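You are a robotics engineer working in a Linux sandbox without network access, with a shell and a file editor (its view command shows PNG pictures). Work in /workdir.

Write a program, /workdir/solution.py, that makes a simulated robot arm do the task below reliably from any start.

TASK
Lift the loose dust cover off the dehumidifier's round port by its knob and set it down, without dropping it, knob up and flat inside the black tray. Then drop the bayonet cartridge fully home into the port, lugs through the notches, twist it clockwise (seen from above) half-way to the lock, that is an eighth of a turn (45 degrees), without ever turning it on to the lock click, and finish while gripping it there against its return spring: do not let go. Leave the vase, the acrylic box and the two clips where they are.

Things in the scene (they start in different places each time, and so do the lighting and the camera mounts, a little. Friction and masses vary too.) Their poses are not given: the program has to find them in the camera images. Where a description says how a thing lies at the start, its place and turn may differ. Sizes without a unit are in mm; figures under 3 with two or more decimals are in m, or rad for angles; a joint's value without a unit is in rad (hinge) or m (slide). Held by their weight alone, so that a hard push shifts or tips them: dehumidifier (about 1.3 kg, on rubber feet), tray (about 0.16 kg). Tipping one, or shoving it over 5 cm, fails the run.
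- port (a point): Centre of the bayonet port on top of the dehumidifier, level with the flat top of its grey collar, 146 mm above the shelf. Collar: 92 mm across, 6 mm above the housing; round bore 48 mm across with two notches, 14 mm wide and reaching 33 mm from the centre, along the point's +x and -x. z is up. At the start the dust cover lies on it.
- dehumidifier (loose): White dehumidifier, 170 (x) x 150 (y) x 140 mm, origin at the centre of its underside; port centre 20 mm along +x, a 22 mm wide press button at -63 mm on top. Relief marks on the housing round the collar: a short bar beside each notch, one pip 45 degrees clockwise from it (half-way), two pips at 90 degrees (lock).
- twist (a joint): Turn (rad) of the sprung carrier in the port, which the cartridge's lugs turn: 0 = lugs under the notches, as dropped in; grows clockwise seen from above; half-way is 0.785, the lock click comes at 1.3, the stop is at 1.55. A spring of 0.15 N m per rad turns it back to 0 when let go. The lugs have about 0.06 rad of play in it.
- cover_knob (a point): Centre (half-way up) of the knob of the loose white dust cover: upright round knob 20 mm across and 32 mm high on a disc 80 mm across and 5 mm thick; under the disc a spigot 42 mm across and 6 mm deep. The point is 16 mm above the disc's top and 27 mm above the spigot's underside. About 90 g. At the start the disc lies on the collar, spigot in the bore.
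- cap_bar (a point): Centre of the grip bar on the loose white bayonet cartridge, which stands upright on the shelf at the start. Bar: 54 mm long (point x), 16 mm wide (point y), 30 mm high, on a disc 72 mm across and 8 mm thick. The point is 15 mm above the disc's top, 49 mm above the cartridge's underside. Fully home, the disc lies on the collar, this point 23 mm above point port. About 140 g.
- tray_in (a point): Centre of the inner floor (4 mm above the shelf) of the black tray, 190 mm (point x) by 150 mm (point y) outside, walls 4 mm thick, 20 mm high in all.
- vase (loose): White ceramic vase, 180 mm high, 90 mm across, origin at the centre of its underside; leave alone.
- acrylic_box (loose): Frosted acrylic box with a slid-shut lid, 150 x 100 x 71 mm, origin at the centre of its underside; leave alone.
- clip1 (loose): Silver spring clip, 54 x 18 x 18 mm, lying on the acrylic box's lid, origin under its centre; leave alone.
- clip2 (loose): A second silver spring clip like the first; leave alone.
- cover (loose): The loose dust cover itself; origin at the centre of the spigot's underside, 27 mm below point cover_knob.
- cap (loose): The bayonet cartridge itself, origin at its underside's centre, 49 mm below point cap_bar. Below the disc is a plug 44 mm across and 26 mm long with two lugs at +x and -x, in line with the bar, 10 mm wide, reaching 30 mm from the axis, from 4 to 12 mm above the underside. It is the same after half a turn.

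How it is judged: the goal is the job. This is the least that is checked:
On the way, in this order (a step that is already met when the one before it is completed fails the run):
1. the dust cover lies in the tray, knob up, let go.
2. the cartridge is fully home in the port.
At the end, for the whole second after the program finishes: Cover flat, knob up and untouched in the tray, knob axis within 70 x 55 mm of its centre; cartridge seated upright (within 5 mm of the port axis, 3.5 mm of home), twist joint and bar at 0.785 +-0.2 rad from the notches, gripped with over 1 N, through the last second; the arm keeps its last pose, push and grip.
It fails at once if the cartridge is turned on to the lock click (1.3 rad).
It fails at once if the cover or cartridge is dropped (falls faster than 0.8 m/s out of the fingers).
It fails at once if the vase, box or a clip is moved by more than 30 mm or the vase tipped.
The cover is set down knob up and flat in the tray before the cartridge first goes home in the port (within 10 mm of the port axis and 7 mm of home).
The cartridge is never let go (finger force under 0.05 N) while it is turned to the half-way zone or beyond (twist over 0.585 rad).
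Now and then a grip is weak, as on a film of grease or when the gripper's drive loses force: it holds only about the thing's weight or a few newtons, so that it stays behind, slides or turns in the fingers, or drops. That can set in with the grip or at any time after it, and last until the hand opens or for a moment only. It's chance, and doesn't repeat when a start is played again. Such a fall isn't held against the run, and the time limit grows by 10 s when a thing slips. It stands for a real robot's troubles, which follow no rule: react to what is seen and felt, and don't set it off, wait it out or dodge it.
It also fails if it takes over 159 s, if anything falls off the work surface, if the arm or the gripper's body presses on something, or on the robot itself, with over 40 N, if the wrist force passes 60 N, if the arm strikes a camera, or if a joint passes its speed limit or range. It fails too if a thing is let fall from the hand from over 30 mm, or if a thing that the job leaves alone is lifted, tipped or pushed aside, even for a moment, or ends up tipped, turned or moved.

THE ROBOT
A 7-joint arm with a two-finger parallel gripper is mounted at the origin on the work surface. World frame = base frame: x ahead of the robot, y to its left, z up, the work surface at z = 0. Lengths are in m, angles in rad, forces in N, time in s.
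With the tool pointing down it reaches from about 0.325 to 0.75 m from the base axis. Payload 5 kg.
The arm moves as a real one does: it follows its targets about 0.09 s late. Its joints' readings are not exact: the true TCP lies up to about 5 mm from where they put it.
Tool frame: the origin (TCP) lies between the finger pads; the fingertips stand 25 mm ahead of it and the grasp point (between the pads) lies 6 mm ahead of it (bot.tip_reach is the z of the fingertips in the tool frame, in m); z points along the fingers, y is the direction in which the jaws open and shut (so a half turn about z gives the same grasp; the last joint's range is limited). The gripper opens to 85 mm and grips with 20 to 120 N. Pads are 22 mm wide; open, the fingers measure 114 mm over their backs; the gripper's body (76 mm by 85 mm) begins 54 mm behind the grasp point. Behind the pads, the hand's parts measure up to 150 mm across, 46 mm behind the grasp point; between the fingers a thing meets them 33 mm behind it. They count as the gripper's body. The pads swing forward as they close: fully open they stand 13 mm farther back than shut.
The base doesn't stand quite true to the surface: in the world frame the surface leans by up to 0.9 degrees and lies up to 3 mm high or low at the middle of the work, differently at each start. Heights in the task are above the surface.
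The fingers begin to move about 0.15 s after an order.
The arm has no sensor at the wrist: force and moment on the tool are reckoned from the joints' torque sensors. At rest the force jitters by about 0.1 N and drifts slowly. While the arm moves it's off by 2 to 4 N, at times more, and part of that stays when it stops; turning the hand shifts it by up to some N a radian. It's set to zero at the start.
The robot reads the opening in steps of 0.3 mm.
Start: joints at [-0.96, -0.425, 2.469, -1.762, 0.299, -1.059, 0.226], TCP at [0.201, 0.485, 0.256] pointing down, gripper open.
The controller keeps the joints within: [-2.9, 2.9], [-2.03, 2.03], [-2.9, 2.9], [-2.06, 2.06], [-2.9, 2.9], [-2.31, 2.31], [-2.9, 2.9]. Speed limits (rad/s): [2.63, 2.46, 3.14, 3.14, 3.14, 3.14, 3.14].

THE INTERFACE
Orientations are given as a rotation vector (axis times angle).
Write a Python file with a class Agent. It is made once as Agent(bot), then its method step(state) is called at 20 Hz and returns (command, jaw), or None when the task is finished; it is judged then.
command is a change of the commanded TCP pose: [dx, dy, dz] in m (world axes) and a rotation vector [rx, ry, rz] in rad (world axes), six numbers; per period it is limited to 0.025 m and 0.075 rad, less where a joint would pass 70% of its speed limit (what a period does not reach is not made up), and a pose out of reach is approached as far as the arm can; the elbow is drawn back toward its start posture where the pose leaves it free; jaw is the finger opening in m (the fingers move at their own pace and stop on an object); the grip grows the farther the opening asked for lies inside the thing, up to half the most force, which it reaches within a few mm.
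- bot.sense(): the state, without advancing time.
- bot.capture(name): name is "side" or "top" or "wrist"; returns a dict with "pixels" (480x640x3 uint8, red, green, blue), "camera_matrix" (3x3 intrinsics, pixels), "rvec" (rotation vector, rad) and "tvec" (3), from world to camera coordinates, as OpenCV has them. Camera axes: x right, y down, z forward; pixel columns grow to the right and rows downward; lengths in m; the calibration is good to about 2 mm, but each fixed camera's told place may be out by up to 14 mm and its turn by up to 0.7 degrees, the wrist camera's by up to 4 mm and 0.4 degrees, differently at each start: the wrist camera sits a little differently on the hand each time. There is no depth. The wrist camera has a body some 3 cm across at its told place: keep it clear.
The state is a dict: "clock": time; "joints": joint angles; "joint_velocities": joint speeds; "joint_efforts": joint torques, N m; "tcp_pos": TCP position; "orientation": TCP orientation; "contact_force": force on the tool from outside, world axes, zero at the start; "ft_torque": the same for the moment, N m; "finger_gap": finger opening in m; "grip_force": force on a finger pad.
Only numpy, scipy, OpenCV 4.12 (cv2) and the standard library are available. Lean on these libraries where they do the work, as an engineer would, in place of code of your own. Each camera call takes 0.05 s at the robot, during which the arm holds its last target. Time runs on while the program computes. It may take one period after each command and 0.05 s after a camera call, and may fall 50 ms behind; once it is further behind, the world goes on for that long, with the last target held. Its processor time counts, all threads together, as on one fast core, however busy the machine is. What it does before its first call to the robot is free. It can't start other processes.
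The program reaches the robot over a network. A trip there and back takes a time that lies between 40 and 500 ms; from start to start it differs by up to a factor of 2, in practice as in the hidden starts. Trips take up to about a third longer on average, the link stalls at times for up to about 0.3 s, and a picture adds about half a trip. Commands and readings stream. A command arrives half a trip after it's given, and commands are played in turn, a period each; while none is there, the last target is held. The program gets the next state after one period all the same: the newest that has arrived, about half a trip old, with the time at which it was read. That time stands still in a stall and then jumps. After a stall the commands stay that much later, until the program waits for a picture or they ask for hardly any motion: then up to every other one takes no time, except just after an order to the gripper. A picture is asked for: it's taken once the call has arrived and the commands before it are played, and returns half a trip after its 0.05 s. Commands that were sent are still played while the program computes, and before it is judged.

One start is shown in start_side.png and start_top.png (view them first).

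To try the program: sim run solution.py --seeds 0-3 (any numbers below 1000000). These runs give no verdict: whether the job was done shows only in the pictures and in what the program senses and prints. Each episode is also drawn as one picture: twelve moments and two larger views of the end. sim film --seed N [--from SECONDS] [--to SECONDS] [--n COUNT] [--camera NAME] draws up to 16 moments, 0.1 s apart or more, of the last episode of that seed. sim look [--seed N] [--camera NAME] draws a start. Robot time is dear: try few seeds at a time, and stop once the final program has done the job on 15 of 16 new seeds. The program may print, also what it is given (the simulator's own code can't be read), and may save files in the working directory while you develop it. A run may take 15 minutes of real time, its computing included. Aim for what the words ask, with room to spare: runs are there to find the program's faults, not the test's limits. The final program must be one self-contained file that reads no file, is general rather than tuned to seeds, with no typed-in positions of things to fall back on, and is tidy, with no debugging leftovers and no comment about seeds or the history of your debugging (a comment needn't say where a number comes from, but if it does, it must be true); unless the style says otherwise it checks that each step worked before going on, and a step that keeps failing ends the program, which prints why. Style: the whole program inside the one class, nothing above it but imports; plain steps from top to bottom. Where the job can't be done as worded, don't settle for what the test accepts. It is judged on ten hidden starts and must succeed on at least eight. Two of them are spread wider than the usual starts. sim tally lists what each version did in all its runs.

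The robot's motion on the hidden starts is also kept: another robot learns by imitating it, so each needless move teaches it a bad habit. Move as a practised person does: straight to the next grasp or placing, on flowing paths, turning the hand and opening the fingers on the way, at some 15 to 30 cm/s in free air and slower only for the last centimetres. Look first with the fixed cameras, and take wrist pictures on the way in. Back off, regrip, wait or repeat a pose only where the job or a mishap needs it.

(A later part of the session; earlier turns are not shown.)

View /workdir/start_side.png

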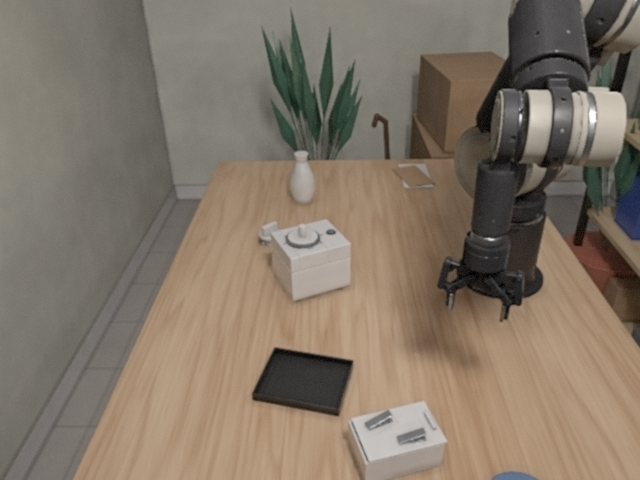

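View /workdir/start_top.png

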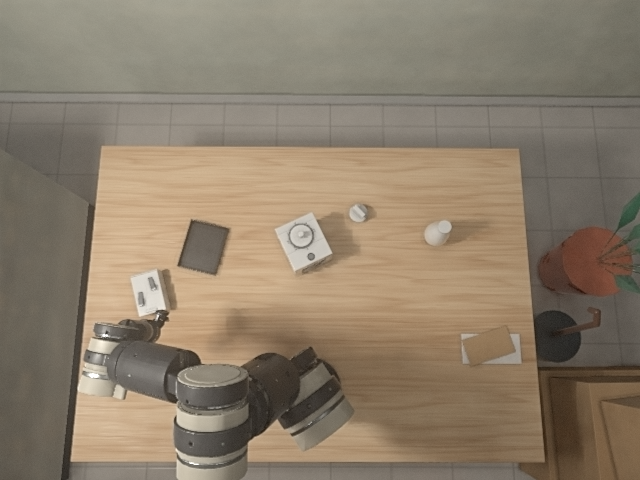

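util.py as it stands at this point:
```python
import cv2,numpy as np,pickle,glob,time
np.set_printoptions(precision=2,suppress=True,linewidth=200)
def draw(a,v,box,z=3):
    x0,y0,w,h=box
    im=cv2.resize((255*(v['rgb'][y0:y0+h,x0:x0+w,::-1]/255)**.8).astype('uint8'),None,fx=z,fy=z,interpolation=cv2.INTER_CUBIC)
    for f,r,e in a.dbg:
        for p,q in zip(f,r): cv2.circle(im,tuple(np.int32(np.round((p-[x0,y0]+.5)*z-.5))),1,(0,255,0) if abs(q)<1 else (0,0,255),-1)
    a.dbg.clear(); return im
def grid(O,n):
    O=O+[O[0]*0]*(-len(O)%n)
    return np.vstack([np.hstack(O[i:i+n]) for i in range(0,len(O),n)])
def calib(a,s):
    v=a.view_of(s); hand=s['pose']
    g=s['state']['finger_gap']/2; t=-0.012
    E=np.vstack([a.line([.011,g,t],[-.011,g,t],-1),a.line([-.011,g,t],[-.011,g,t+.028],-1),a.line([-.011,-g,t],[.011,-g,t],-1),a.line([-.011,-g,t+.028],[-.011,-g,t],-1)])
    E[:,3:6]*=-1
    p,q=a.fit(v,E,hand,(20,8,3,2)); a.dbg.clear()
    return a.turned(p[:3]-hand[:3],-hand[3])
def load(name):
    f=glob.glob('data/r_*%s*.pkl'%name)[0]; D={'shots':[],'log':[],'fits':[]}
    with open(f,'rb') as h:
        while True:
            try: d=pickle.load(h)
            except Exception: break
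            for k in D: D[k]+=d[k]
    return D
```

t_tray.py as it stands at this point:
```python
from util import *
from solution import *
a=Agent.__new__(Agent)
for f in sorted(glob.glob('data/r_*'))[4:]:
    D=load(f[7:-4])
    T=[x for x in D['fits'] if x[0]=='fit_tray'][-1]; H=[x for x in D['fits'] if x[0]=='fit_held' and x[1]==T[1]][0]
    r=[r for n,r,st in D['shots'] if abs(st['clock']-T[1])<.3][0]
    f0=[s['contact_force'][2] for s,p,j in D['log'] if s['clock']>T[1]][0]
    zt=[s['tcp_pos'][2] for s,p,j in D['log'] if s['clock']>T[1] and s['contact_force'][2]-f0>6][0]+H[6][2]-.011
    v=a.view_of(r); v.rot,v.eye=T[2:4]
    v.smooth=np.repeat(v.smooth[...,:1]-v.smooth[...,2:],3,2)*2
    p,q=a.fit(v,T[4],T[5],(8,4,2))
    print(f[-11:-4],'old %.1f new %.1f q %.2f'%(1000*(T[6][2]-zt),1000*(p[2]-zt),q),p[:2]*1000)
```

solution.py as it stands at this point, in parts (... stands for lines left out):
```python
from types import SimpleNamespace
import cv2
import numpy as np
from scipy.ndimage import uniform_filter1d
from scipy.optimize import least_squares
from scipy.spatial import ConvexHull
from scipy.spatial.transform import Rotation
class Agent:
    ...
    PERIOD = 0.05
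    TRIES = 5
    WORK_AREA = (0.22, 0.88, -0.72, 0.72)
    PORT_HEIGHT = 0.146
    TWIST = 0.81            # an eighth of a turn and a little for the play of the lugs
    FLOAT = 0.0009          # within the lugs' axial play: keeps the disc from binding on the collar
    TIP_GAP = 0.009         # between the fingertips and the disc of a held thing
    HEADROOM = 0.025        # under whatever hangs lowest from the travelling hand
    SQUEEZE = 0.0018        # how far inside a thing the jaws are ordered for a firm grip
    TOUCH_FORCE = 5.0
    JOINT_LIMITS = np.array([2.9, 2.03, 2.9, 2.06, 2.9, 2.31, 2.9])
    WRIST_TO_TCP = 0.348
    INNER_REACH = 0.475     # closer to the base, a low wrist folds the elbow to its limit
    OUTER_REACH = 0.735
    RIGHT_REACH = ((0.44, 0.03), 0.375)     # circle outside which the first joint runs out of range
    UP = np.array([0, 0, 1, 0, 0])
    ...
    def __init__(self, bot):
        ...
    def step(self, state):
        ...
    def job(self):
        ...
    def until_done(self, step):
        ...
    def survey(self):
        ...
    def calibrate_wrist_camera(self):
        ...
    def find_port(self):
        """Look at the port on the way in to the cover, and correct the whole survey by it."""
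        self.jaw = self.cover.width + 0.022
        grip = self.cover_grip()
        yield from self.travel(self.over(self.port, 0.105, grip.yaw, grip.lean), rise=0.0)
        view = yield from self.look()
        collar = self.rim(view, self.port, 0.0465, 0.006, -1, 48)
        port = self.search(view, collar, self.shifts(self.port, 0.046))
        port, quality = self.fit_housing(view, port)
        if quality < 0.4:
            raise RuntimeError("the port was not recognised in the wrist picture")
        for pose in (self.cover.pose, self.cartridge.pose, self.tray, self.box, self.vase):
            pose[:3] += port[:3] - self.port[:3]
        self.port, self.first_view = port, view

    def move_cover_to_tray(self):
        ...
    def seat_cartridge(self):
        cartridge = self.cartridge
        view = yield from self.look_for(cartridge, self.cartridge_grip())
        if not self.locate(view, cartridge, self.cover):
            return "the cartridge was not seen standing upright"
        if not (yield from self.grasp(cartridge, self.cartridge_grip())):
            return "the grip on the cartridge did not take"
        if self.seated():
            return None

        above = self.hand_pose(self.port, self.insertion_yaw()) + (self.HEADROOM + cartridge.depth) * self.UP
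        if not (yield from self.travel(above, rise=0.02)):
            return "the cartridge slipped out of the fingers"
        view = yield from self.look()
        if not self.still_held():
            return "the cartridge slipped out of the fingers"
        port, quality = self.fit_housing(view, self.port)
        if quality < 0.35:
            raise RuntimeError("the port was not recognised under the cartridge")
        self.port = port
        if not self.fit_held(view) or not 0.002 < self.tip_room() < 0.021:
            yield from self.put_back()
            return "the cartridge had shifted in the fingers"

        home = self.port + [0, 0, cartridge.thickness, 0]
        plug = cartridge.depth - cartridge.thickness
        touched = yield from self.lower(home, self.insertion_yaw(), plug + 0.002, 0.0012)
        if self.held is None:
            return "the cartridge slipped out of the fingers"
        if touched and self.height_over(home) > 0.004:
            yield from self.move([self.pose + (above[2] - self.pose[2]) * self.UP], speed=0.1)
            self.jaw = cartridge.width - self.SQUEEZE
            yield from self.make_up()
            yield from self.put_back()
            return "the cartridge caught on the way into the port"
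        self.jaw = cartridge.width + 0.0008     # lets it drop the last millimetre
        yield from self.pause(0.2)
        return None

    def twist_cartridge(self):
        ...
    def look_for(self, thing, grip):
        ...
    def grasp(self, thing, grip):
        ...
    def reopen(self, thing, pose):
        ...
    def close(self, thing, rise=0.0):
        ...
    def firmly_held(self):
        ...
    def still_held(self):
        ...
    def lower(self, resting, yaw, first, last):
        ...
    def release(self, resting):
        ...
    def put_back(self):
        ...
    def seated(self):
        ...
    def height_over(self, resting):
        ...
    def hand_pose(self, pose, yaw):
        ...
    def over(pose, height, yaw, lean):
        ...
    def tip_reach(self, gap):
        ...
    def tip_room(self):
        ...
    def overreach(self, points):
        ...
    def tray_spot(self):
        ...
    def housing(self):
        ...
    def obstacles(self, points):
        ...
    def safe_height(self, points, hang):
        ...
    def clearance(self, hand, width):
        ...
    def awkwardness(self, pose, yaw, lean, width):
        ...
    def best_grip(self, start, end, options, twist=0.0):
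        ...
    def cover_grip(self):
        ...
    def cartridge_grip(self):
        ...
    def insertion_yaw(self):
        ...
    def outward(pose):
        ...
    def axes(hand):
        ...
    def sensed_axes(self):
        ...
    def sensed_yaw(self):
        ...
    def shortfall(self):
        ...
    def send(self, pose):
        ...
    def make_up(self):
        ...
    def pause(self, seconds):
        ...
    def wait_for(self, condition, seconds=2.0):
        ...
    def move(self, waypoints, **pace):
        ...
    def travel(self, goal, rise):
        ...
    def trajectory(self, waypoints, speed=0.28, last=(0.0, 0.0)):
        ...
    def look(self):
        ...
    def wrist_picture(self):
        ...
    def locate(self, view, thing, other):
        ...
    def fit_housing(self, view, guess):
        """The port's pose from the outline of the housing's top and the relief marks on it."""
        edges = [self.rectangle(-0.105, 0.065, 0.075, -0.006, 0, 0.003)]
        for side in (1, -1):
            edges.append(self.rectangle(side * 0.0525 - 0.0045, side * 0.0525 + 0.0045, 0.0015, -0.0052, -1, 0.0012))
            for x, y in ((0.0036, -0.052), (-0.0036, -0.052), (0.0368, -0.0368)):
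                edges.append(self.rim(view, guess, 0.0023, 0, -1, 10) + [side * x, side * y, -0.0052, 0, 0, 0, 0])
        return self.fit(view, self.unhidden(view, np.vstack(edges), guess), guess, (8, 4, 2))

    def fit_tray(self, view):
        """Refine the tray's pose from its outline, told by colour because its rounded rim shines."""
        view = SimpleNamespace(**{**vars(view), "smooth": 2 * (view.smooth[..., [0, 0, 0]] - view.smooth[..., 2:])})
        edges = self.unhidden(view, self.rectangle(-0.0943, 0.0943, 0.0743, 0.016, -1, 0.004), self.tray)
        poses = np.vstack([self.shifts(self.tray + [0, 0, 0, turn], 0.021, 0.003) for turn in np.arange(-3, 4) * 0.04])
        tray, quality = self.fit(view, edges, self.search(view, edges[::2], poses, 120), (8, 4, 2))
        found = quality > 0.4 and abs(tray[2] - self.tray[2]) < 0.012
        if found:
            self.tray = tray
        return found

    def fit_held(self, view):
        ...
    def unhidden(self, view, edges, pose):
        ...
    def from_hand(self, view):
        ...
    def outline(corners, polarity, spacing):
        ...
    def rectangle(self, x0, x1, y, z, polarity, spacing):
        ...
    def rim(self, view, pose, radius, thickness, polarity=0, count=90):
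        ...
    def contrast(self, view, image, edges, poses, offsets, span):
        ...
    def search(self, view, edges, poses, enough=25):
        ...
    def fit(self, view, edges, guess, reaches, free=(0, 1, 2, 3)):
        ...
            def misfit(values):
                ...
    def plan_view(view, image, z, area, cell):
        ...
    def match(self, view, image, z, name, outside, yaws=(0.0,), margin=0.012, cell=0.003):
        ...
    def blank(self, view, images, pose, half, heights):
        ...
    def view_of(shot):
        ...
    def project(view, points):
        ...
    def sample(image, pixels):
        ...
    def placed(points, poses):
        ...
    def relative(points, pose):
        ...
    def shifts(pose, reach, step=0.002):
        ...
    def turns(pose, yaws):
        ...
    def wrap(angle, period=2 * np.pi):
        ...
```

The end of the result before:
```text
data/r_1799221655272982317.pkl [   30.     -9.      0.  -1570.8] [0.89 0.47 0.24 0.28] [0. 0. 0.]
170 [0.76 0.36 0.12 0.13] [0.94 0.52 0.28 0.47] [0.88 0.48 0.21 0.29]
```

```bash
cd /workdir && python3 - <<'E'
s=open('solution.py').read()
def rep(a,b):
    global s
    assert s.count(a)==1,a
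    s=s.replace(a,b)
rep("""        poses = np.vstack([self.shifts(self.tray + [0, 0, 0, turn], 0.021, 0.003) for turn in np.arange(-3, 4) * 0.04])
        tray, quality = self.fit(view, edges, self.search(view, edges[::2], poses, 120), (8, 4, 2))
        found = quality > 0.4 and abs(tray[2] - self.tray[2]) < 0.012
""","""        fits = []
        for rise in (-0.009, 0, 0.009):
            poses = np.vstack([self.shifts(self.tray + [0, 0, rise, turn], 0.021, 0.003) for turn in np.arange(-3, 4) * 0.04])
            fits.append(self.fit(view, edges, self.search(view, edges[::2], poses, 120), (12, 6, 2)))
        tray, quality = max(fits, key=lambda fit: fit[1])
        found = quality > 0.55 and abs(tray[2] - self.tray[2]) < 0.018
""")
open('solution.py','w').write(s)
E
cat > t_tray.py <<'E'
from util import *
import solution,old,time
from types import SimpleNamespace as NS
np.set_printoptions(precision=1)
def setup(M,D):
    it=iter(D['shots'])
    class B:
        tip_reach=.025
        def capture(s,n): return next(it)[1]
        def sense(s): return D['shots'][1][2]
    class A(M.Agent):
        def fit(s,*a,**k):
            r=super().fit(*a,**k); s.F.append(r); return r
    a=A(B()); a.F=[]; a.state=D['shots'][0][2]; a.survey(); a.calibrate_wrist_camera(); return a
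def view_at(a,D,T):
    r=[r for n,r,st in D['shots'] if abs(st['clock']-T[1])<.3][0]
    v=a.view_of(r); v.rot,v.eye=T[2:4]; return v
if __name__=='__main__':
  for f in sorted(glob.glob('data/r_*'))[-30:]:
    D=load(f[7:-4]); out=[]
    try:
      T=[x for x in D['fits'] if x[0]=='fit_tray'][0]; H=[x for x in D['fits'] if x[0]=='fit_held' and x[1]==T[1]][0]; P=[x for x in D['fits'] if x[0]=='fit_housing'][0]
      f0=[s['contact_force'][2] for s,p,j in D['log'] if s['clock']>T[1]][0]
      zt=[s['tcp_pos'][2] for s,p,j in D['log'] if s['clock']>T[1] and s['contact_force'][2]-f0>6][0]+H[6][2]-.011
    except IndexError: continue
    for M in (old,solution):
        a=setup(M,D); a.tray[:3]+=P[6][:3]-a.port[:3]; t0=a.tray.copy(); a.held=a.cover; a.jaw=.018; a.F.clear()
        t=time.time(); ok=a.fit_tray(view_at(a,D,T)); t=time.time()-t
        out.append('%s dz %5.1f q %s d %s t %.2f'%(ok,1000*(a.tray[2]-zt),' '.join('%.2f'%x[1] for x in a.F),(a.tray-t0)*1000,t))
    print(f[-11:-4],' | '.join(out))
E
python3 t_tray.py
```

```text
5756137 True dz  -0.1 q 0.96 d [ -1.6  -2.2  -1.1 -95.8] t 0.15 | True dz  -0.2 q 0.98 0.97 0.73 d [-1.6  0.8 -1.1 79. ] t 0.31
9339632 True dz   0.1 q 1.00 d [ 3.7 -1.9  2.2 -4.2] t 0.11 | True dz   0.1 q 0.70 1.00 1.00 d [ 3.7 -1.9  2.2 -4.4] t 0.27
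6705208 True dz   0.1 q 0.95 d [-1.  -0.6  5.1  0.8] t 0.11 | True dz   0.0 q 0.70 0.96 0.95 d [-1.  -0.6  5.1  1.2] t 0.30
8258261 True dz  -0.4 q 1.00 d [  3.2   2.    1.6 -28.4] t 0.11 | True dz  -0.4 q 1.00 1.00 1.00 d [  0.2   2.    1.6 -28.6] t 0.41
8863702 True dz  -0.2 q 1.00 d [ 2.7  4.1  2.3 47.8] t 0.16 | True dz  -0.1 q 0.76 1.00 1.00 d [ 2.6  1.   2.5 48.3] t 0.29
1934241 True dz   0.0 q 1.00 d [ 3.7 -1.9  2.  -4.6] t 0.10 | True dz   0.0 q 0.70 1.00 1.00 d [ 3.7 -1.9  2.  -4.1] t 0.27
7023604 True dz  -0.4 q 0.89 d [ 2.  -1.2  5.4 96.7] t 0.11 | True dz  -1.5 q 0.78 0.91 0.91 d [  2.4   1.7   4.3 -78.9] t 0.27
3608264 True dz   0.0 q 1.00 d [ 2.9 -0.8  1.8 -4.8] t 0.10 | True dz  -0.0 q 0.74 1.00 1.00 d [ 2.9 -0.8  1.8 -4.4] t 0.36
4482355 True dz  -0.5 q 1.00 d [  2.7   3.    1.6 -28.3] t 0.12 | True dz  -0.6 q 1.00 1.00 1.00 d [ -0.3   3.    1.5 -28.6] t 0.32
2237117 True dz  -0.9 q 0.88 d [ 2.2 -0.4  4.8 97.7] t 0.13 | True dz  -1.1 q 0.79 0.93 0.93 d [  2.3   2.6   4.6 -78.6] t 0.32
4557272 True dz  -0.3 q 0.99 d [ -0.5  -2.3   2.9 -89.1] t 0.12 | True dz  -0.3 q 0.69 0.99 0.99 d [ -0.5  -2.3   2.9 -89.2] t 0.36
5743502 True dz  -0.9 q 0.99 d [ 5.5 -3.3 -3.  39. ] t 0.13 | True dz  -1.0 q 0.99 0.99 0.92 d [ 2.5 -3.3 -3.1 39.1] t 0.33
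7667868 True dz  -0.1 q 0.94 d [  5.    1.6  -0.5 156.8] t 0.12 | True dz  -0.0 q 0.90 0.95 0.77 d [  5.    1.7  -0.4 -17.5] t 0.24
8195698 True dz  -0.0 q 1.00 d [ 3.7  0.7  4.5 21.7] t 0.10 | True dz   0.0 q 0.70 1.00 1.00 d [ 6.7  0.7  4.6 21.8] t 0.25
8449433 True dz  -0.4 q 1.00 d [  0.4   6.6   2.1 -34.2] t 0.10 | True dz  -0.4 q 0.69 0.98 1.00 d [  0.4   0.6   2.1 -34.3] t 0.27
3257410 True dz   0.2 q 0.93 d [ 1.2  1.3 -1.3 50.5] t 0.09 | True dz   0.2 q 0.94 0.95 0.62 d [ 1.2  1.3 -1.3 50.4] t 0.25
9408961 True dz  -1.2 q 1.00 d [  3.7   4.    3.1 -45.4] t 0.11 | True dz  -1.2 q 0.69 1.00 1.00 d [  0.7   4.    3.1 -45.4] t 0.29
2831773 True dz  -0.2 q 1.00 d [   6.3    1.8    0.9 -124.8] t 0.10 | True dz  -0.3 q 0.69 1.00 0.88 d [ 0.3  1.8  0.7 50. ] t 0.26
3505408 True dz   1.2 q 0.92 d [ 3.  -0.1  1.1 59.4] t 0.08 | True dz   1.2 q 0.96 0.96 0.77 d [ 6.   2.9  1.1 59.3] t 0.26
2437985 True dz  -0.0 q 0.94 d [ 2.9  1.7  2.1 40.1] t 0.10 | True dz  -0.0 q 0.97 0.97 0.79 d [ 2.8  4.7  2.1 39.9] t 0.27
0970763 True dz  -0.3 q 1.00 d [ 1.9  2.4  1.3 26.7] t 0.08 | True dz  -0.3 q 0.71 1.00 1.00 d [-1.1 -0.6  1.2 26.8] t 0.24
9035679 True dz  -0.3 q 1.00 d [  0.3  -5.8   1.2 -23.9] t 0.09 | True dz  -0.3 q 0.54 0.99 0.99 d [  0.3  -5.8   1.2 -24.4] t 0.26
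8447642 True dz   0.1 q 0.97 d [ 6.1  6.   2.8 55.7] t 0.10 | True dz   0.1 q 0.55 0.96 0.96 d [ 6.1  6.1  2.8 55.6] t 0.25
9267798 True dz  -0.8 q 1.00 d [-2.2  1.3  2.8 16.6] t 0.10 | True dz  -0.9 q 0.77 0.99 1.00 d [-2.2  1.3  2.7 15.9] t 0.26
2403190 True dz  -7.3 q 0.71 d [ 8.8 -0.4 -0.3 35.7] t 0.11 | True dz  -0.3 q 0.70 1.00 1.00 d [ 3.8 -1.1  6.7 36.6] t 0.24
3853830 True dz  -6.2 q 0.69 d [  2.2  -2.    0.  126. ] t 0.10 | True dz   1.7 q 0.93 0.93 0.94 d [  1.8  -3.1   7.9 125.1] t 0.25
2982317 True dz -12.3 q 0.42 d [  9.1  15.7  -1.7 -54.6] t 0.10 | True dz  -8.8 q 0.55 1.00 1.00 d [ -4.2   1.3   1.8 -52.6] t 0.23
9302736 True dz  -0.8 q 1.00 d [ 5.   3.2  2.9 48.1] t 0.10 | True dz  -0.8 q 0.71 1.00 1.00 d [ 2.   3.2  2.9 48. ] t 0.27
```

```bash
cd /workdir && python3 - <<'E'
s=open('solution.py').read()
def rep(a,b):
    global s
    assert s.count(a)==1,a
    s=s.replace(a,b)
rep("0.021, 0.003) for turn","0.018, 0.0036) for turn")
rep("edges[::2], poses, 120","edges[::3], poses, 120")
open('solution.py','w').write(s)
E
python3 t_tray.py | cut -d'|' -f2 | tail -12
cat > t_hs.py <<'E'
from t_tray import *
def parts(s,view,guess):
    top=s.rectangle(-0.105, 0.065, 0.075, -0.006, 0, 0.003); M=[]
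    for side in (1, -1):
        M.append(s.rectangle(side * 0.0525 - 0.0045, side * 0.0525 + 0.0045, 0.0015, -0.0052, -1, 0.0012))
        for x, y in ((0.0036, -0.052), (-0.0036, -0.052), (0.0368, -0.0368)):
            M.append(s.rim(view, guess, 0.0023, 0, -1, 10) + [side * x, side * y, -0.0052, 0, 0, 0, 0])
    out=(np.cross(top[:,3:6],[0,0,1])*(s.relative(view.eye,guess)-top[:,:3])).sum(1)
    return top,np.vstack(M),s.rim(view,guess,.0465,.006,-1,60),out
def v0(s,view,g):
    top,M,C,out=parts(s,view,g); return s.fit(view,s.unhidden(view,np.vstack([top,M]),g),g,(8,4,2))
def v1(s,view,g):
    top,M,C,out=parts(s,view,g); return s.fit(view,s.unhidden(view,np.vstack([top[out<0],M,C]),g),g,(8,4,2))
def v2(s,view,g):
    top,M,C,out=parts(s,view,g); p,_=s.fit(view,s.unhidden(view,np.vstack([top[out<0],M,C]),g),g,(12,5))
    return s.fit(view,s.unhidden(view,np.vstack([top,M]),g),p,(3,2))
def v3(s,view,g):
    top,M,C,out=parts(s,view,g); p,_=s.fit(view,s.unhidden(view,np.vstack([top[out<0],M,C]),g),g,(12,5))
    return s.fit(view,s.unhidden(view,np.vstack([top[(out<0)|(out>.02)],M]),g),p,(3,2))
V=(v0,v1,v2,v3); rng=np.random.default_rng(0); bad=np.zeros(len(V)); N=0; C=[]
for f in sorted(glob.glob('data/r_*'))[-30:]:
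    D=load(f[7:-4]); 
    if len(D['shots'])<3: continue
    a=setup(solution,D); F=[x for x in D['fits'] if x[0]=='fit_housing']; P=[]
    for i,T in enumerate(F):
        a.held=a.cartridge if i else None; a.jaw=[j for s,p,j in D['log'] if s['clock']>=T[1]][0]
        v=view_at(a,D,T); R=[fn(a,v,T[5]) for fn in V]; ref=R[3][0]; P.append([r[0] for r in R])
        b=np.zeros(len(V))
        for k in range(6):
            g=ref+rng.uniform(-1,1,4)*[.003,.003,.003,.02]; N+=1
            b+=[np.linalg.norm((fn(a,v,g)[0]-r[0] if np.linalg.norm((r[0]-ref)[:2])<.001 else fn(a,v,g)[0]-ref)[:2])>.0007 for fn,r in zip(V,R)]
        bad+=b
        if b.any() or max(np.linalg.norm((r[0]-ref)[:2]) for r in R)>.0006: print(f[-11:-4],i,b,' | '.join('%s %.2f'%((r[0]-ref)*1000,r[1]) for r in R))
    if len(P)>2: C.append([np.array(P[1])-P[0],np.array(P[-1])-P[1]])
print(N,bad); print(np.sqrt((np.array(C)**2).mean(0))*1000)
E
python3 t_hs.py
```

```text
 True dz  -1.2 q 0.70 1.00 1.00 d [  0.7   4.    3.1 -45.2] t 0.17
 True dz  -0.3 q 0.69 1.00 0.88 d [ 0.4  1.8  0.8 49.8] t 0.17
 True dz   1.2 q 0.95 0.96 0.96 d [ 6.   2.9  1.2 59.4] t 0.16
 True dz   0.0 q 0.94 0.93 0.93 d [ 2.8  4.7  2.2 39.8] t 0.17
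 True dz  -0.3 q 0.71 1.00 1.00 d [-1.1 -0.6  1.2 26.8] t 0.15
 True dz  -0.3 q 0.68 1.00 1.00 d [  0.3  -5.8   1.2 -24.2] t 0.17
 True dz   0.0 q 0.55 0.96 0.96 d [ 6.1  6.   2.8 55.6] t 0.18
 True dz  -0.8 q 0.76 1.00 0.99 d [-2.2  1.3  2.7 16.3] t 0.16
 True dz  -0.2 q 0.46 1.00 1.00 d [ 3.7 -1.1  6.7 36.4] t 0.16
 True dz   1.7 q 0.97 0.87 0.94 d [  1.8  -3.1   7.9 125.1] t 0.16
 True dz  -8.9 q 0.55 1.00 1.00 d [ -4.2   1.4   1.7 -52.5] t 0.15
 True dz  -0.8 q 0.71 1.00 1.00 d [ 2.   3.2  2.9 47.9] t 0.17
Traceback (most recent call last):
  File "/workdir/t_hs.py", line 26, in <module>
    a.held=a.cartridge if i else None; a.jaw=[j for s,p,j in D['log'] if s['clock']>=T[1]][0]
                                             ~~~~~~~~~~~~~~~~~~~~~~~~~~~~~~~~~~~~~~~~~~~~~^^^
IndexError: list index out of range
```

```bash
cd /workdir && sed -i "s/if s\['clock'\]>=T\[1\]\]\[0\]/if s['clock']<=T[1]][-1]/" t_hs.py && python3 t_hs.py
```

```text
5756137 2 [2. 0. 0. 0.] [-0.1 -0.  -0.1  0.7] 0.84 | [-0.3  0.  -0.4  1. ] 0.83 | [-0.1  0.  -0.1  0.8] 0.86 | [0. 0. 0. 0.] 0.86
9339632 0 [0. 0. 0. 0.] [-0.   0.  -0.1 -0.6] 0.83 | [ 0.6  0.2  0.2 -8.7] 0.79 | [0. 0. 0. 0.] 0.82 | [0. 0. 0. 0.] 0.82
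9339632 1 [6. 0. 6. 0.] [-0.9 -0.4 -0.2  1.9] 0.82 | [-0.  -0.   0.1  0. ] 0.80 | [-0.9 -0.3 -0.1  2.8] 0.82 | [0. 0. 0. 0.] 0.88
6705208 0 [6. 0. 6. 0.] [-1.2 -0.2 -0.3  0.2] 0.79 | [-0.1  0.  -0.   0.3] 0.93 | [-1.2 -0.1 -0.3  0.4] 0.79 | [0. 0. 0. 0.] 0.93
6705208 1 [6. 0. 6. 0.] [-1.1 -0.2 -0.1 -1. ] 0.82 | [-0.  -0.   0.   0.2] 0.92 | [-1.1 -0.2 -0.  -1.2] 0.83 | [0. 0. 0. 0.] 0.95
6705208 2 [1. 0. 0. 0.] [ 0.1  0.   0.1 -0.3] 0.91 | [-0.1 -0.  -0.  -0.1] 0.87 | [ 0.1  0.   0.  -0.3] 0.89 | [0. 0. 0. 0.] 0.90
8258261 1 [6. 0. 0. 0.] [0.6 1.7 0.  1.6] 0.71 | [0. 0. 0. 0.] 0.89 | [ 0.  -0.   0.   0.7] 0.77 | [0. 0. 0. 0.] 0.96
8863702 2 [2. 1. 6. 4.] [0.9 0.1 0.2 4.7] 0.58 | [-0.8 -0.1 -1.4  1.8] 0.55 | [-1.1 -0.  -1.6  1.7] 0.52 | [0. 0. 0. 0.] 0.57
1934241 0 [0. 0. 0. 0.] [ 0.  -0.  -0.  -0.1] 0.80 | [  0.6   0.3   0.1 -10. ] 0.74 | [0. 0. 0. 0.] 0.79 | [0. 0. 0. 0.] 0.79
4557272 1 [0. 6. 0. 1.] [ 0.   0.   0.2 -0.1] 0.74 | [ 1.6 -0.   1.3  0.7] 0.85 | [0. 0. 0. 0.] 0.77 | [0. 0. 0. 0.] 0.77
4557272 2 [4. 0. 0. 0.] [-1.3  0.5 -0.2  1.5] 0.80 | [-0.1  0.  -0.   0.2] 0.90 | [ 0.  -0.  -0.   0.4] 0.75 | [0. 0. 0. 0.] 0.90
5743502 0 [0. 4. 0. 4.] [ 0.2  0.9  0.4 -1.2] 0.80 | [ 0.  -0.1 -0.1  0.3] 0.83 | [ 0.2  1.   0.3 -1.1] 0.79 | [0. 0. 0. 0.] 0.88
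7667868 0 [0. 0. 0. 0.] [ 0.   0.   0.  -0.3] 0.80 | [ 0.3  0.8  0.6 -7.9] 0.90 | [0. 0. 0. 0.] 0.81 | [0. 0. 0. 0.] 0.81
7667868 1 [6. 0. 6. 0.] [-1.1  0.4 -0.1  1.3] 0.84 | [-0.1  0.   0.   0.5] 0.91 | [-1.1  0.4 -0.1  1.1] 0.84 | [0. 0. 0. 0.] 0.98
7667868 2 [6. 0. 6. 0.] [-1.1  0.3 -0.5  2.7] 0.80 | [-0.1  0.  -0.2  0.7] 0.87 | [-1.   0.3 -0.5  2.4] 0.80 | [0. 0. 0. 0.] 0.91
8449433 2 [4. 1. 1. 4.] [0.2 0.1 0.2 1.5] 0.69 | [ 0.3 -0.7  1.1  8.9] 0.61 | [ 0.5 -0.7  1.1  9. ] 0.68 | [0. 0. 0. 0.] 0.76
9408961 2 [6. 1. 0. 0.] [ 1.5 -0.1  1.8  0.3] 0.74 | [ 0.   0.   0.2 -0.1] 0.77 | [-0.1  0.  -0.1 -0.2] 0.59 | [0. 0. 0. 0.] 0.84
2831773 1 [6. 0. 0. 0.] [-1.3  0.6 -0.3 -0.7] 0.77 | [ 0.  -0.1 -0.1 -2.7] 0.89 | [0. 0. 0. 0.] 0.78 | [0. 0. 0. 0.] 0.78
2831773 2 [6. 0. 0. 0.] [-1.8  0.7 -0.   1.2] 0.78 | [-0.1  0.  -0.1  0.5] 0.79 | [-0.7  0.2 -0.1  0. ] 0.70 | [0. 0. 0. 0.] 0.84
3505408 1 [0. 0. 0. 0.] [-0.6  0.1 -0.2 -0.4] 0.81 | [-0.1  0.  -0.  -0.8] 0.91 | [-1.   0.2 -0.2  2.7] 0.83 | [0. 0. 0. 0.] 0.99
3505408 2 [2. 1. 0. 0.] [-0.6  0.1 -0.4  3.2] 0.72 | [-0.2  0.  -0.1  1. ] 0.87 | [-0.4  0.1 -0.3  1.7] 0.72 | [0. 0. 0. 0.] 0.88
0970763 0 [0. 0. 0. 0.] [ 0.2  0.6  0.5 -2.2] 0.92 | [-0.   0.1  0.1 -0.3] 0.90 | [ 0.2  0.6  0.5 -1.7] 0.92 | [0. 0. 0. 0.] 0.91
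9035679 1 [0. 0. 0. 0.] [-0.8  0.2 -0.2  0.2] 0.77 | [ 0.  -0.   0.   0.5] 0.74 | [-0.8  0.3 -0.1 -0.5] 0.76 | [0. 0. 0. 0.] 0.74
9035679 2 [6. 0. 6. 0.] [-1.2  0.2 -1.2  3.1] 0.75 | [-0.1 -0.  -0.5  1.2] 0.86 | [-1.2  0.2 -1.3  3.6] 0.77 | [0. 0. 0. 0.] 0.90
8447642 1 [1. 0. 0. 0.] [-0.4 -0.  -0.1 -1. ] 0.85 | [-0.1 -0.   0.  -0. ] 0.91 | [-0.4 -0.  -0.1 -1. ] 0.86 | [0. 0. 0. 0.] 0.98
3853830 2 [6. 0. 6. 0.] [-1.   0.3 -0.7  4.3] 0.63 | [-0.   0.  -0.1  0.5] 0.73 | [-1.   0.3 -0.6  3.9] 0.64 | [0. 0. 0. 0.] 0.78
9302736 1 [4. 0. 0. 0.] [ 4.   0.   0.  -0.6] 0.77 | [-0.  -0.  -0.   0.3] 0.97 | [0.1 0.  0.  1.5] 0.92 | [0. 0. 0. 0.] 0.99
462 [86. 14. 49. 13.]
[[[0.9 1.1 0.8 3.5]
  [0.5 1.  0.8 3.9]
  [0.7 1.1 0.8 3.6]
  [0.6 1.1 0.9 3.8]]

 [[0.9 0.5 1.3 4.2]
  [0.6 0.5 1.3 3.9]
  [0.7 0.5 1.2 4.8]
  [0.8 0.5 1.4 4.4]]]
```

```bash
cd /workdir && cat > t_hs2.py <<'E'
exec(open('t_hs.py').read().split('V=(v0')[0])
O=[]
for name,i in (('4557272',1),('5743502',0),('8863702',2)):
    D=load(name); a=setup(solution,D); T=[x for x in D['fits'] if x[0]=='fit_housing'][i]
    a.held=a.cartridge if i else None; a.jaw=[j for s,p,j in D['log'] if s['clock']<=T[1]][-1]; v=view_at(a,D,T)
    for fn in (v3,v1):
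        p,q=fn(a,v,T[5]); top,M,C,out=parts(a,v,p); print(name,p*1000,q,np.unique(np.round(out*1000)))
        im=cv2.resize(np.uint8(v.smooth[...,::-1])[:400,120:600],None,fx=2,fy=2,interpolation=cv2.INTER_CUBIC)
        for x in a.project(v,a.placed(a.unhidden(v,np.vstack([top,M,C]),p)[:,:3],p)): cv2.circle(im,tuple(np.int32(np.round(((x-[120,0])*2+.5)*16))),14,(0,255,0),-1,cv2.LINE_AA,4)
        O.append(im)
cv2.imwrite('m.png',grid(O,2))
E
python3 t_hs2.py
```

View /workdir/m.png

```text
4557272 [ 465.3  -23.   145.8 -351.4] 0.7695852534562212 [-192.  -98.  -52.   22.]
4557272 [ 466.9  -23.   147.1 -350.7] 0.8492462311557789 [-191.  -98.  -52.   21.]
5743502 [ 515.8   63.8  146.8 -259.5] 0.8816568047337278 [-149. -120.  -50.   -1.]
5743502 [ 515.9   63.8  146.7 -259.3] 0.8317757009345794 [-149. -120.  -50.   -1.]
8863702 [ 636.5  -37.3  149.6 -173.8] 0.5740740740740741 [-173. -115.  -35.    3.]
8863702 [ 635.6  -37.3  148.1 -172. ] 0.547945205479452 [-174. -115.  -35.    4.]
```

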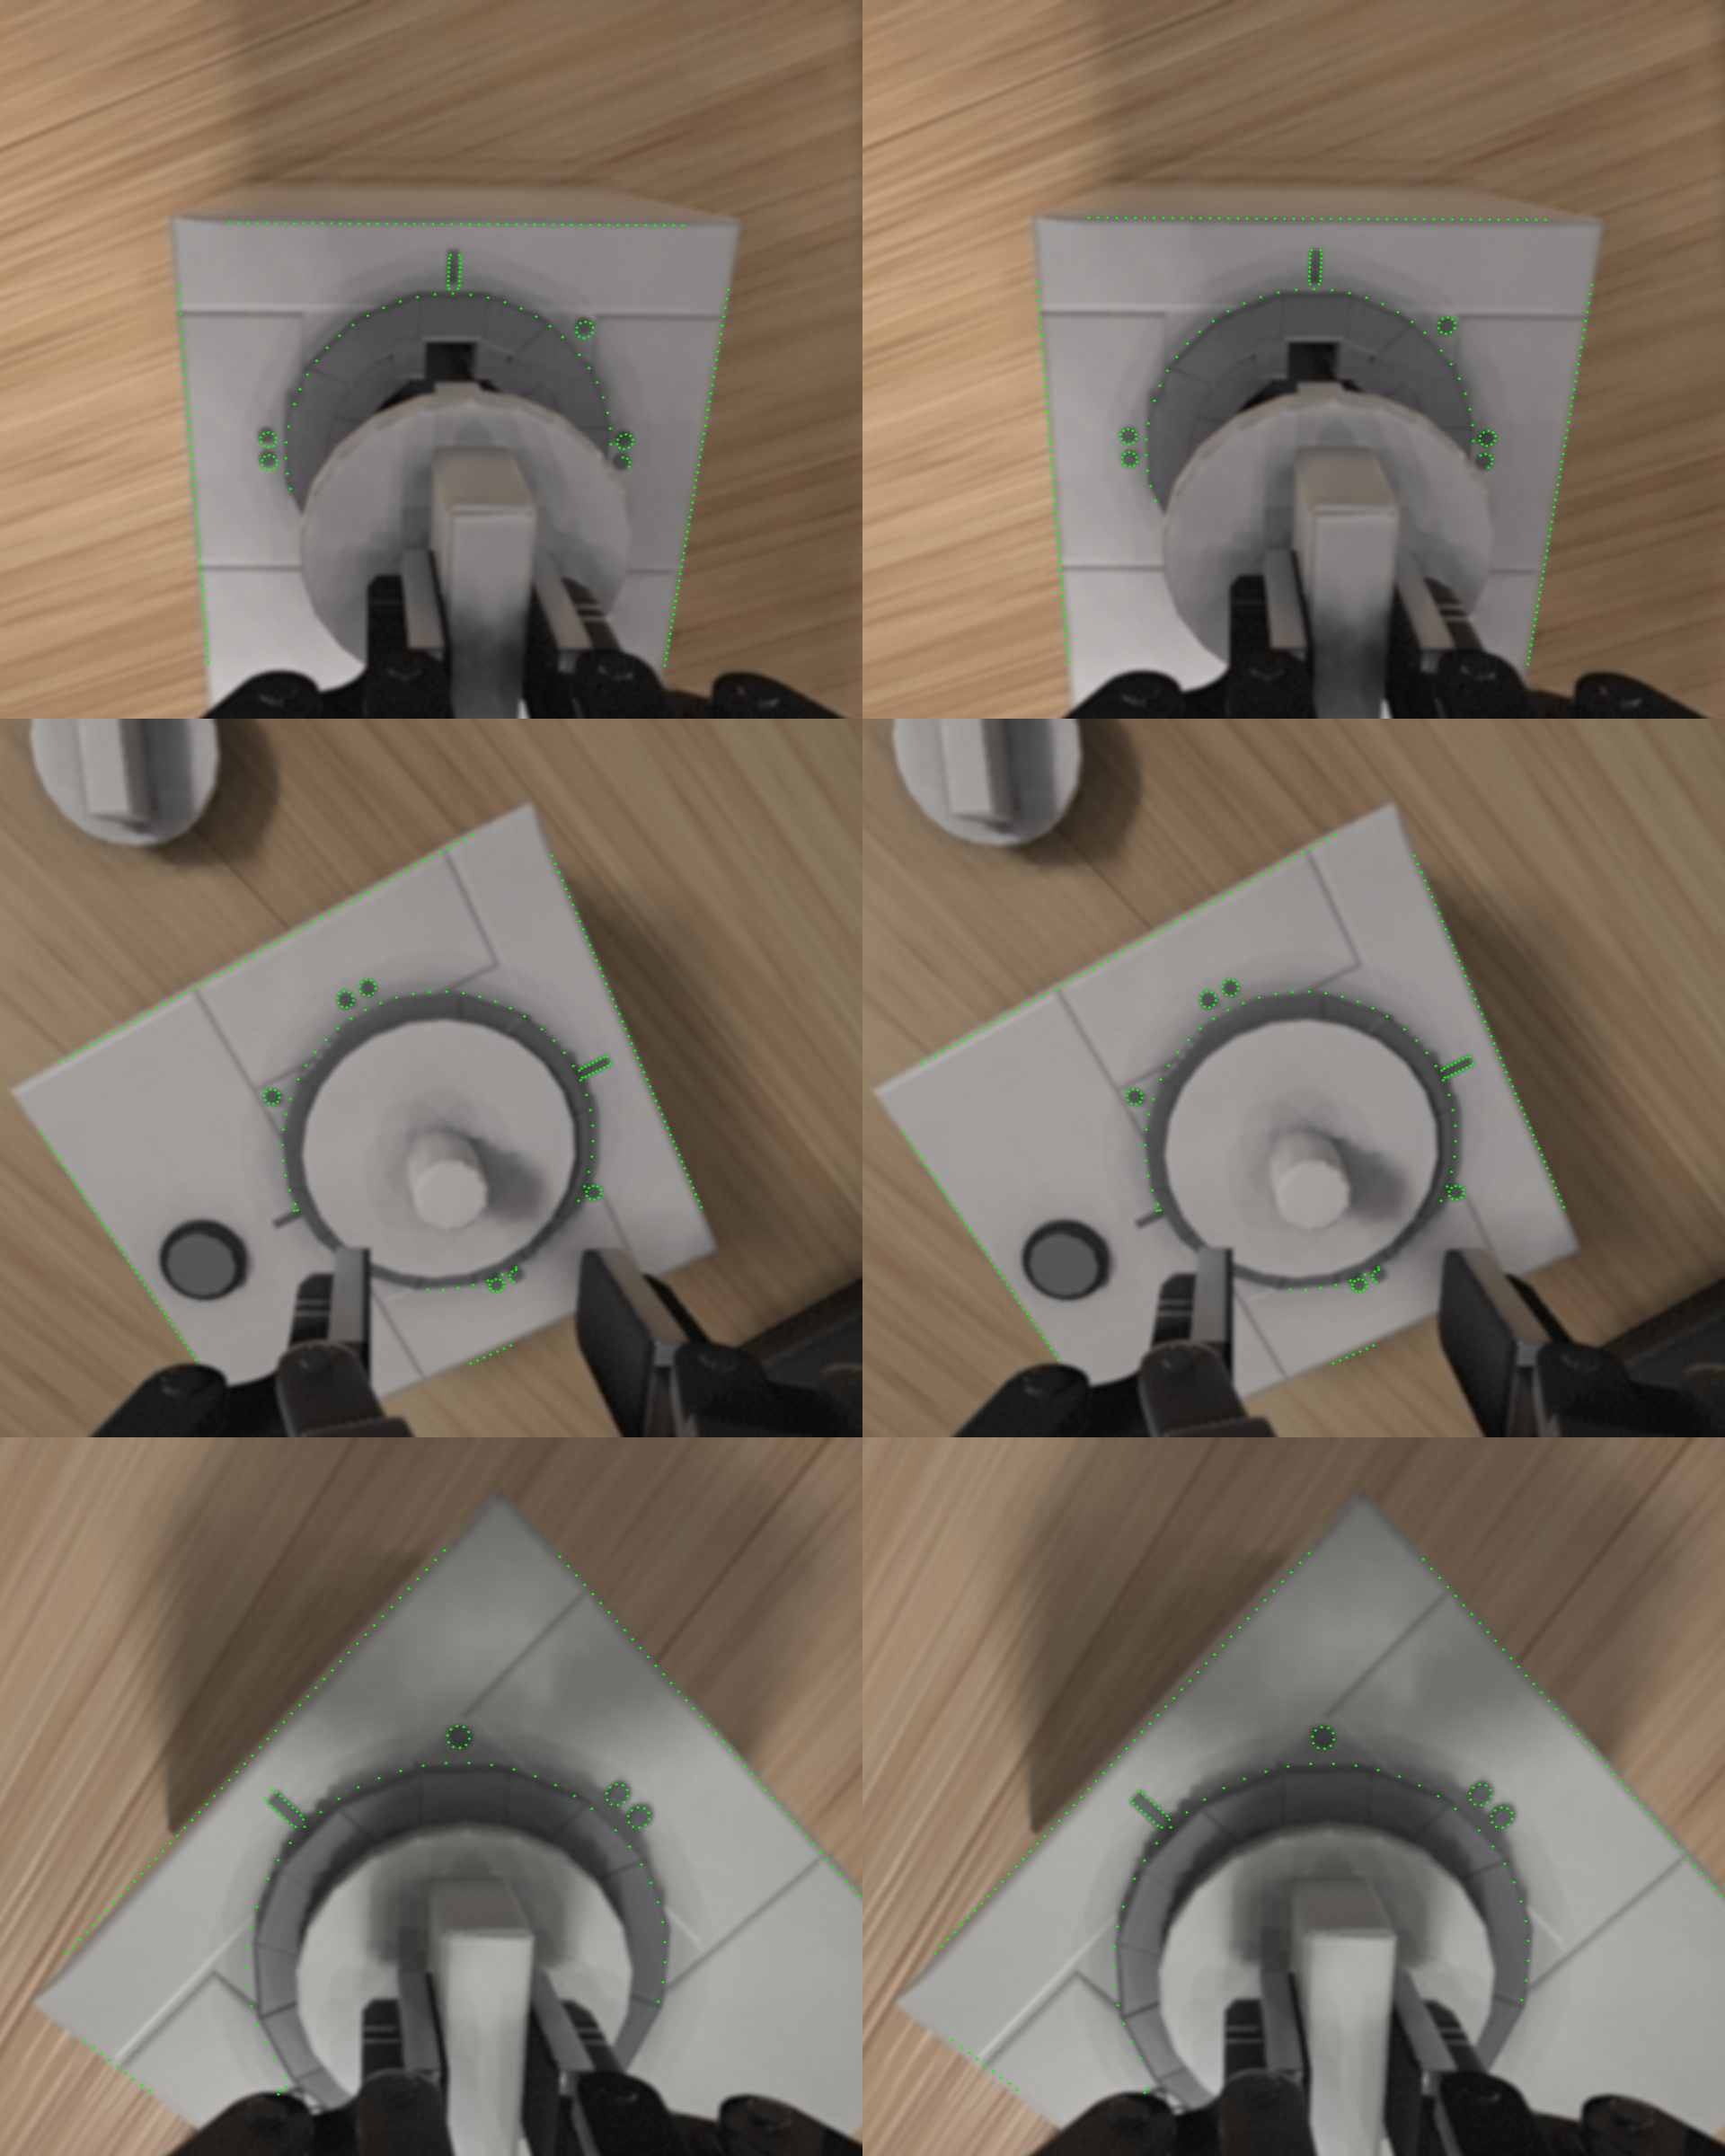

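```bash
cd /workdir && python3 - <<'E'
s=open('solution.py').read()
def rep(a,b):
    global s
    assert s.count(a)==1,a
    s=s.replace(a,b)
rep('''        """The port's pose from the outline of the housing's top and the relief marks on it."""
        edges = [self.rectangle(-0.105, 0.065, 0.075, -0.006, 0, 0.003)]
''','''        """The port's pose from the collar, the relief marks and those top edges of the housing whose wall is hidden."""
        top = self.rectangle(-0.105, 0.065, 0.075, -0.006, 0, 0.003)
        inward = np.cross(top[:, 3:6], self.relative(view.eye, guess) - top[:, :3])[:, 2]
        edges = [top[inward > 0.003], self.rim(view, guess, 0.0465, 0.006, -1, 60)]
''')
rep("guess), guess, (8, 4, 2))","guess), guess, (12, 5, 3, 2))")
open('solution.py','w').write(s)
t=open('t_hs.py').read()
t=t.replace("V=(v0,v1,v2,v3)","V=(v1,v3,v0,lambda a,v,g:a.fit_housing(v,g))").replace("if b.any() or max(np.linalg.norm((r[0]-ref)[:2]) for r in R)>.0006:","if b[3] or R[3][1]<.7 or np.linalg.norm((R[1][0]-ref)[:2])>.0005:")
open('t_hs.py','w').write(t)
E
python3 t_hs.py
```

```text
9339632 0 [0. 0. 0. 0.] [ 0.  -0.  -0.  -0.6] 0.79 | [-0.6 -0.2 -0.2  8.1] 0.82 | [-0.6 -0.2 -0.3  7.5] 0.83 | [0. 0. 0. 0.] 0.80
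8863702 2 [0. 2. 5. 0.] [ 0.   0.   0.1 -0.3] 0.55 | [ 0.9  0.1  1.6 -2.1] 0.57 | [1.8 0.2 1.7 2.6] 0.58 | [0. 0. 0. 0.] 0.53
1934241 0 [0. 0. 0. 0.] [ 0.  -0.  -0.  -0.3] 0.74 | [-0.6 -0.3 -0.1  9.7] 0.79 | [-0.6 -0.4 -0.1  9.6] 0.80 | [0. 0. 0. 0.] 0.74
4557272 1 [0. 4. 6. 0.] [-0.  -0.  -0.1  0.4] 0.85 | [-1.6 -0.  -1.3 -0.2] 0.77 | [-1.6  0.  -1.2 -0.4] 0.74 | [0. 0. 0. 0.] 0.86
5743502 0 [4. 4. 6. 1.] [ 0.   0.   0.  -0.1] 0.83 | [ 0.   0.1  0.1 -0.4] 0.88 | [ 0.2  1.   0.5 -1.5] 0.80 | [0. 0. 0. 0.] 0.84
5743502 1 [1. 1. 6. 0.] [0.4 1.7 0.  1.5] 0.68 | [0.4 1.7 0.  1.5] 0.75 | [0.4 1.7 0.  1.6] 0.75 | [0. 0. 0. 0.] 0.96
7667868 0 [0. 0. 0. 0.] [-0.  -0.  -0.   0.2] 0.90 | [-0.3 -0.8 -0.7  8.1] 0.81 | [-0.3 -0.8 -0.6  7.9] 0.80 | [0. 0. 0. 0.] 0.90
8449433 2 [1. 5. 4. 1.] [-0.3  0.  -1.2  4.6] 0.61 | [-0.6  0.8 -2.2 -4.4] 0.76 | [-0.4  0.9 -2.  -2.9] 0.69 | [0. 0. 0. 0.] 0.65
462 [  7.  16. 102.   2.]
[[[0.5 1.  0.8 3.9]
  [0.6 1.1 0.9 3.8]
  [0.9 1.1 0.8 3.5]
  [0.5 1.  0.9 3.9]]

 [[0.6 0.5 1.3 3.9]
  [0.8 0.5 1.4 4.4]
  [0.9 0.5 1.3 4.2]
  [0.6 0.5 1.4 3.5]]]
```

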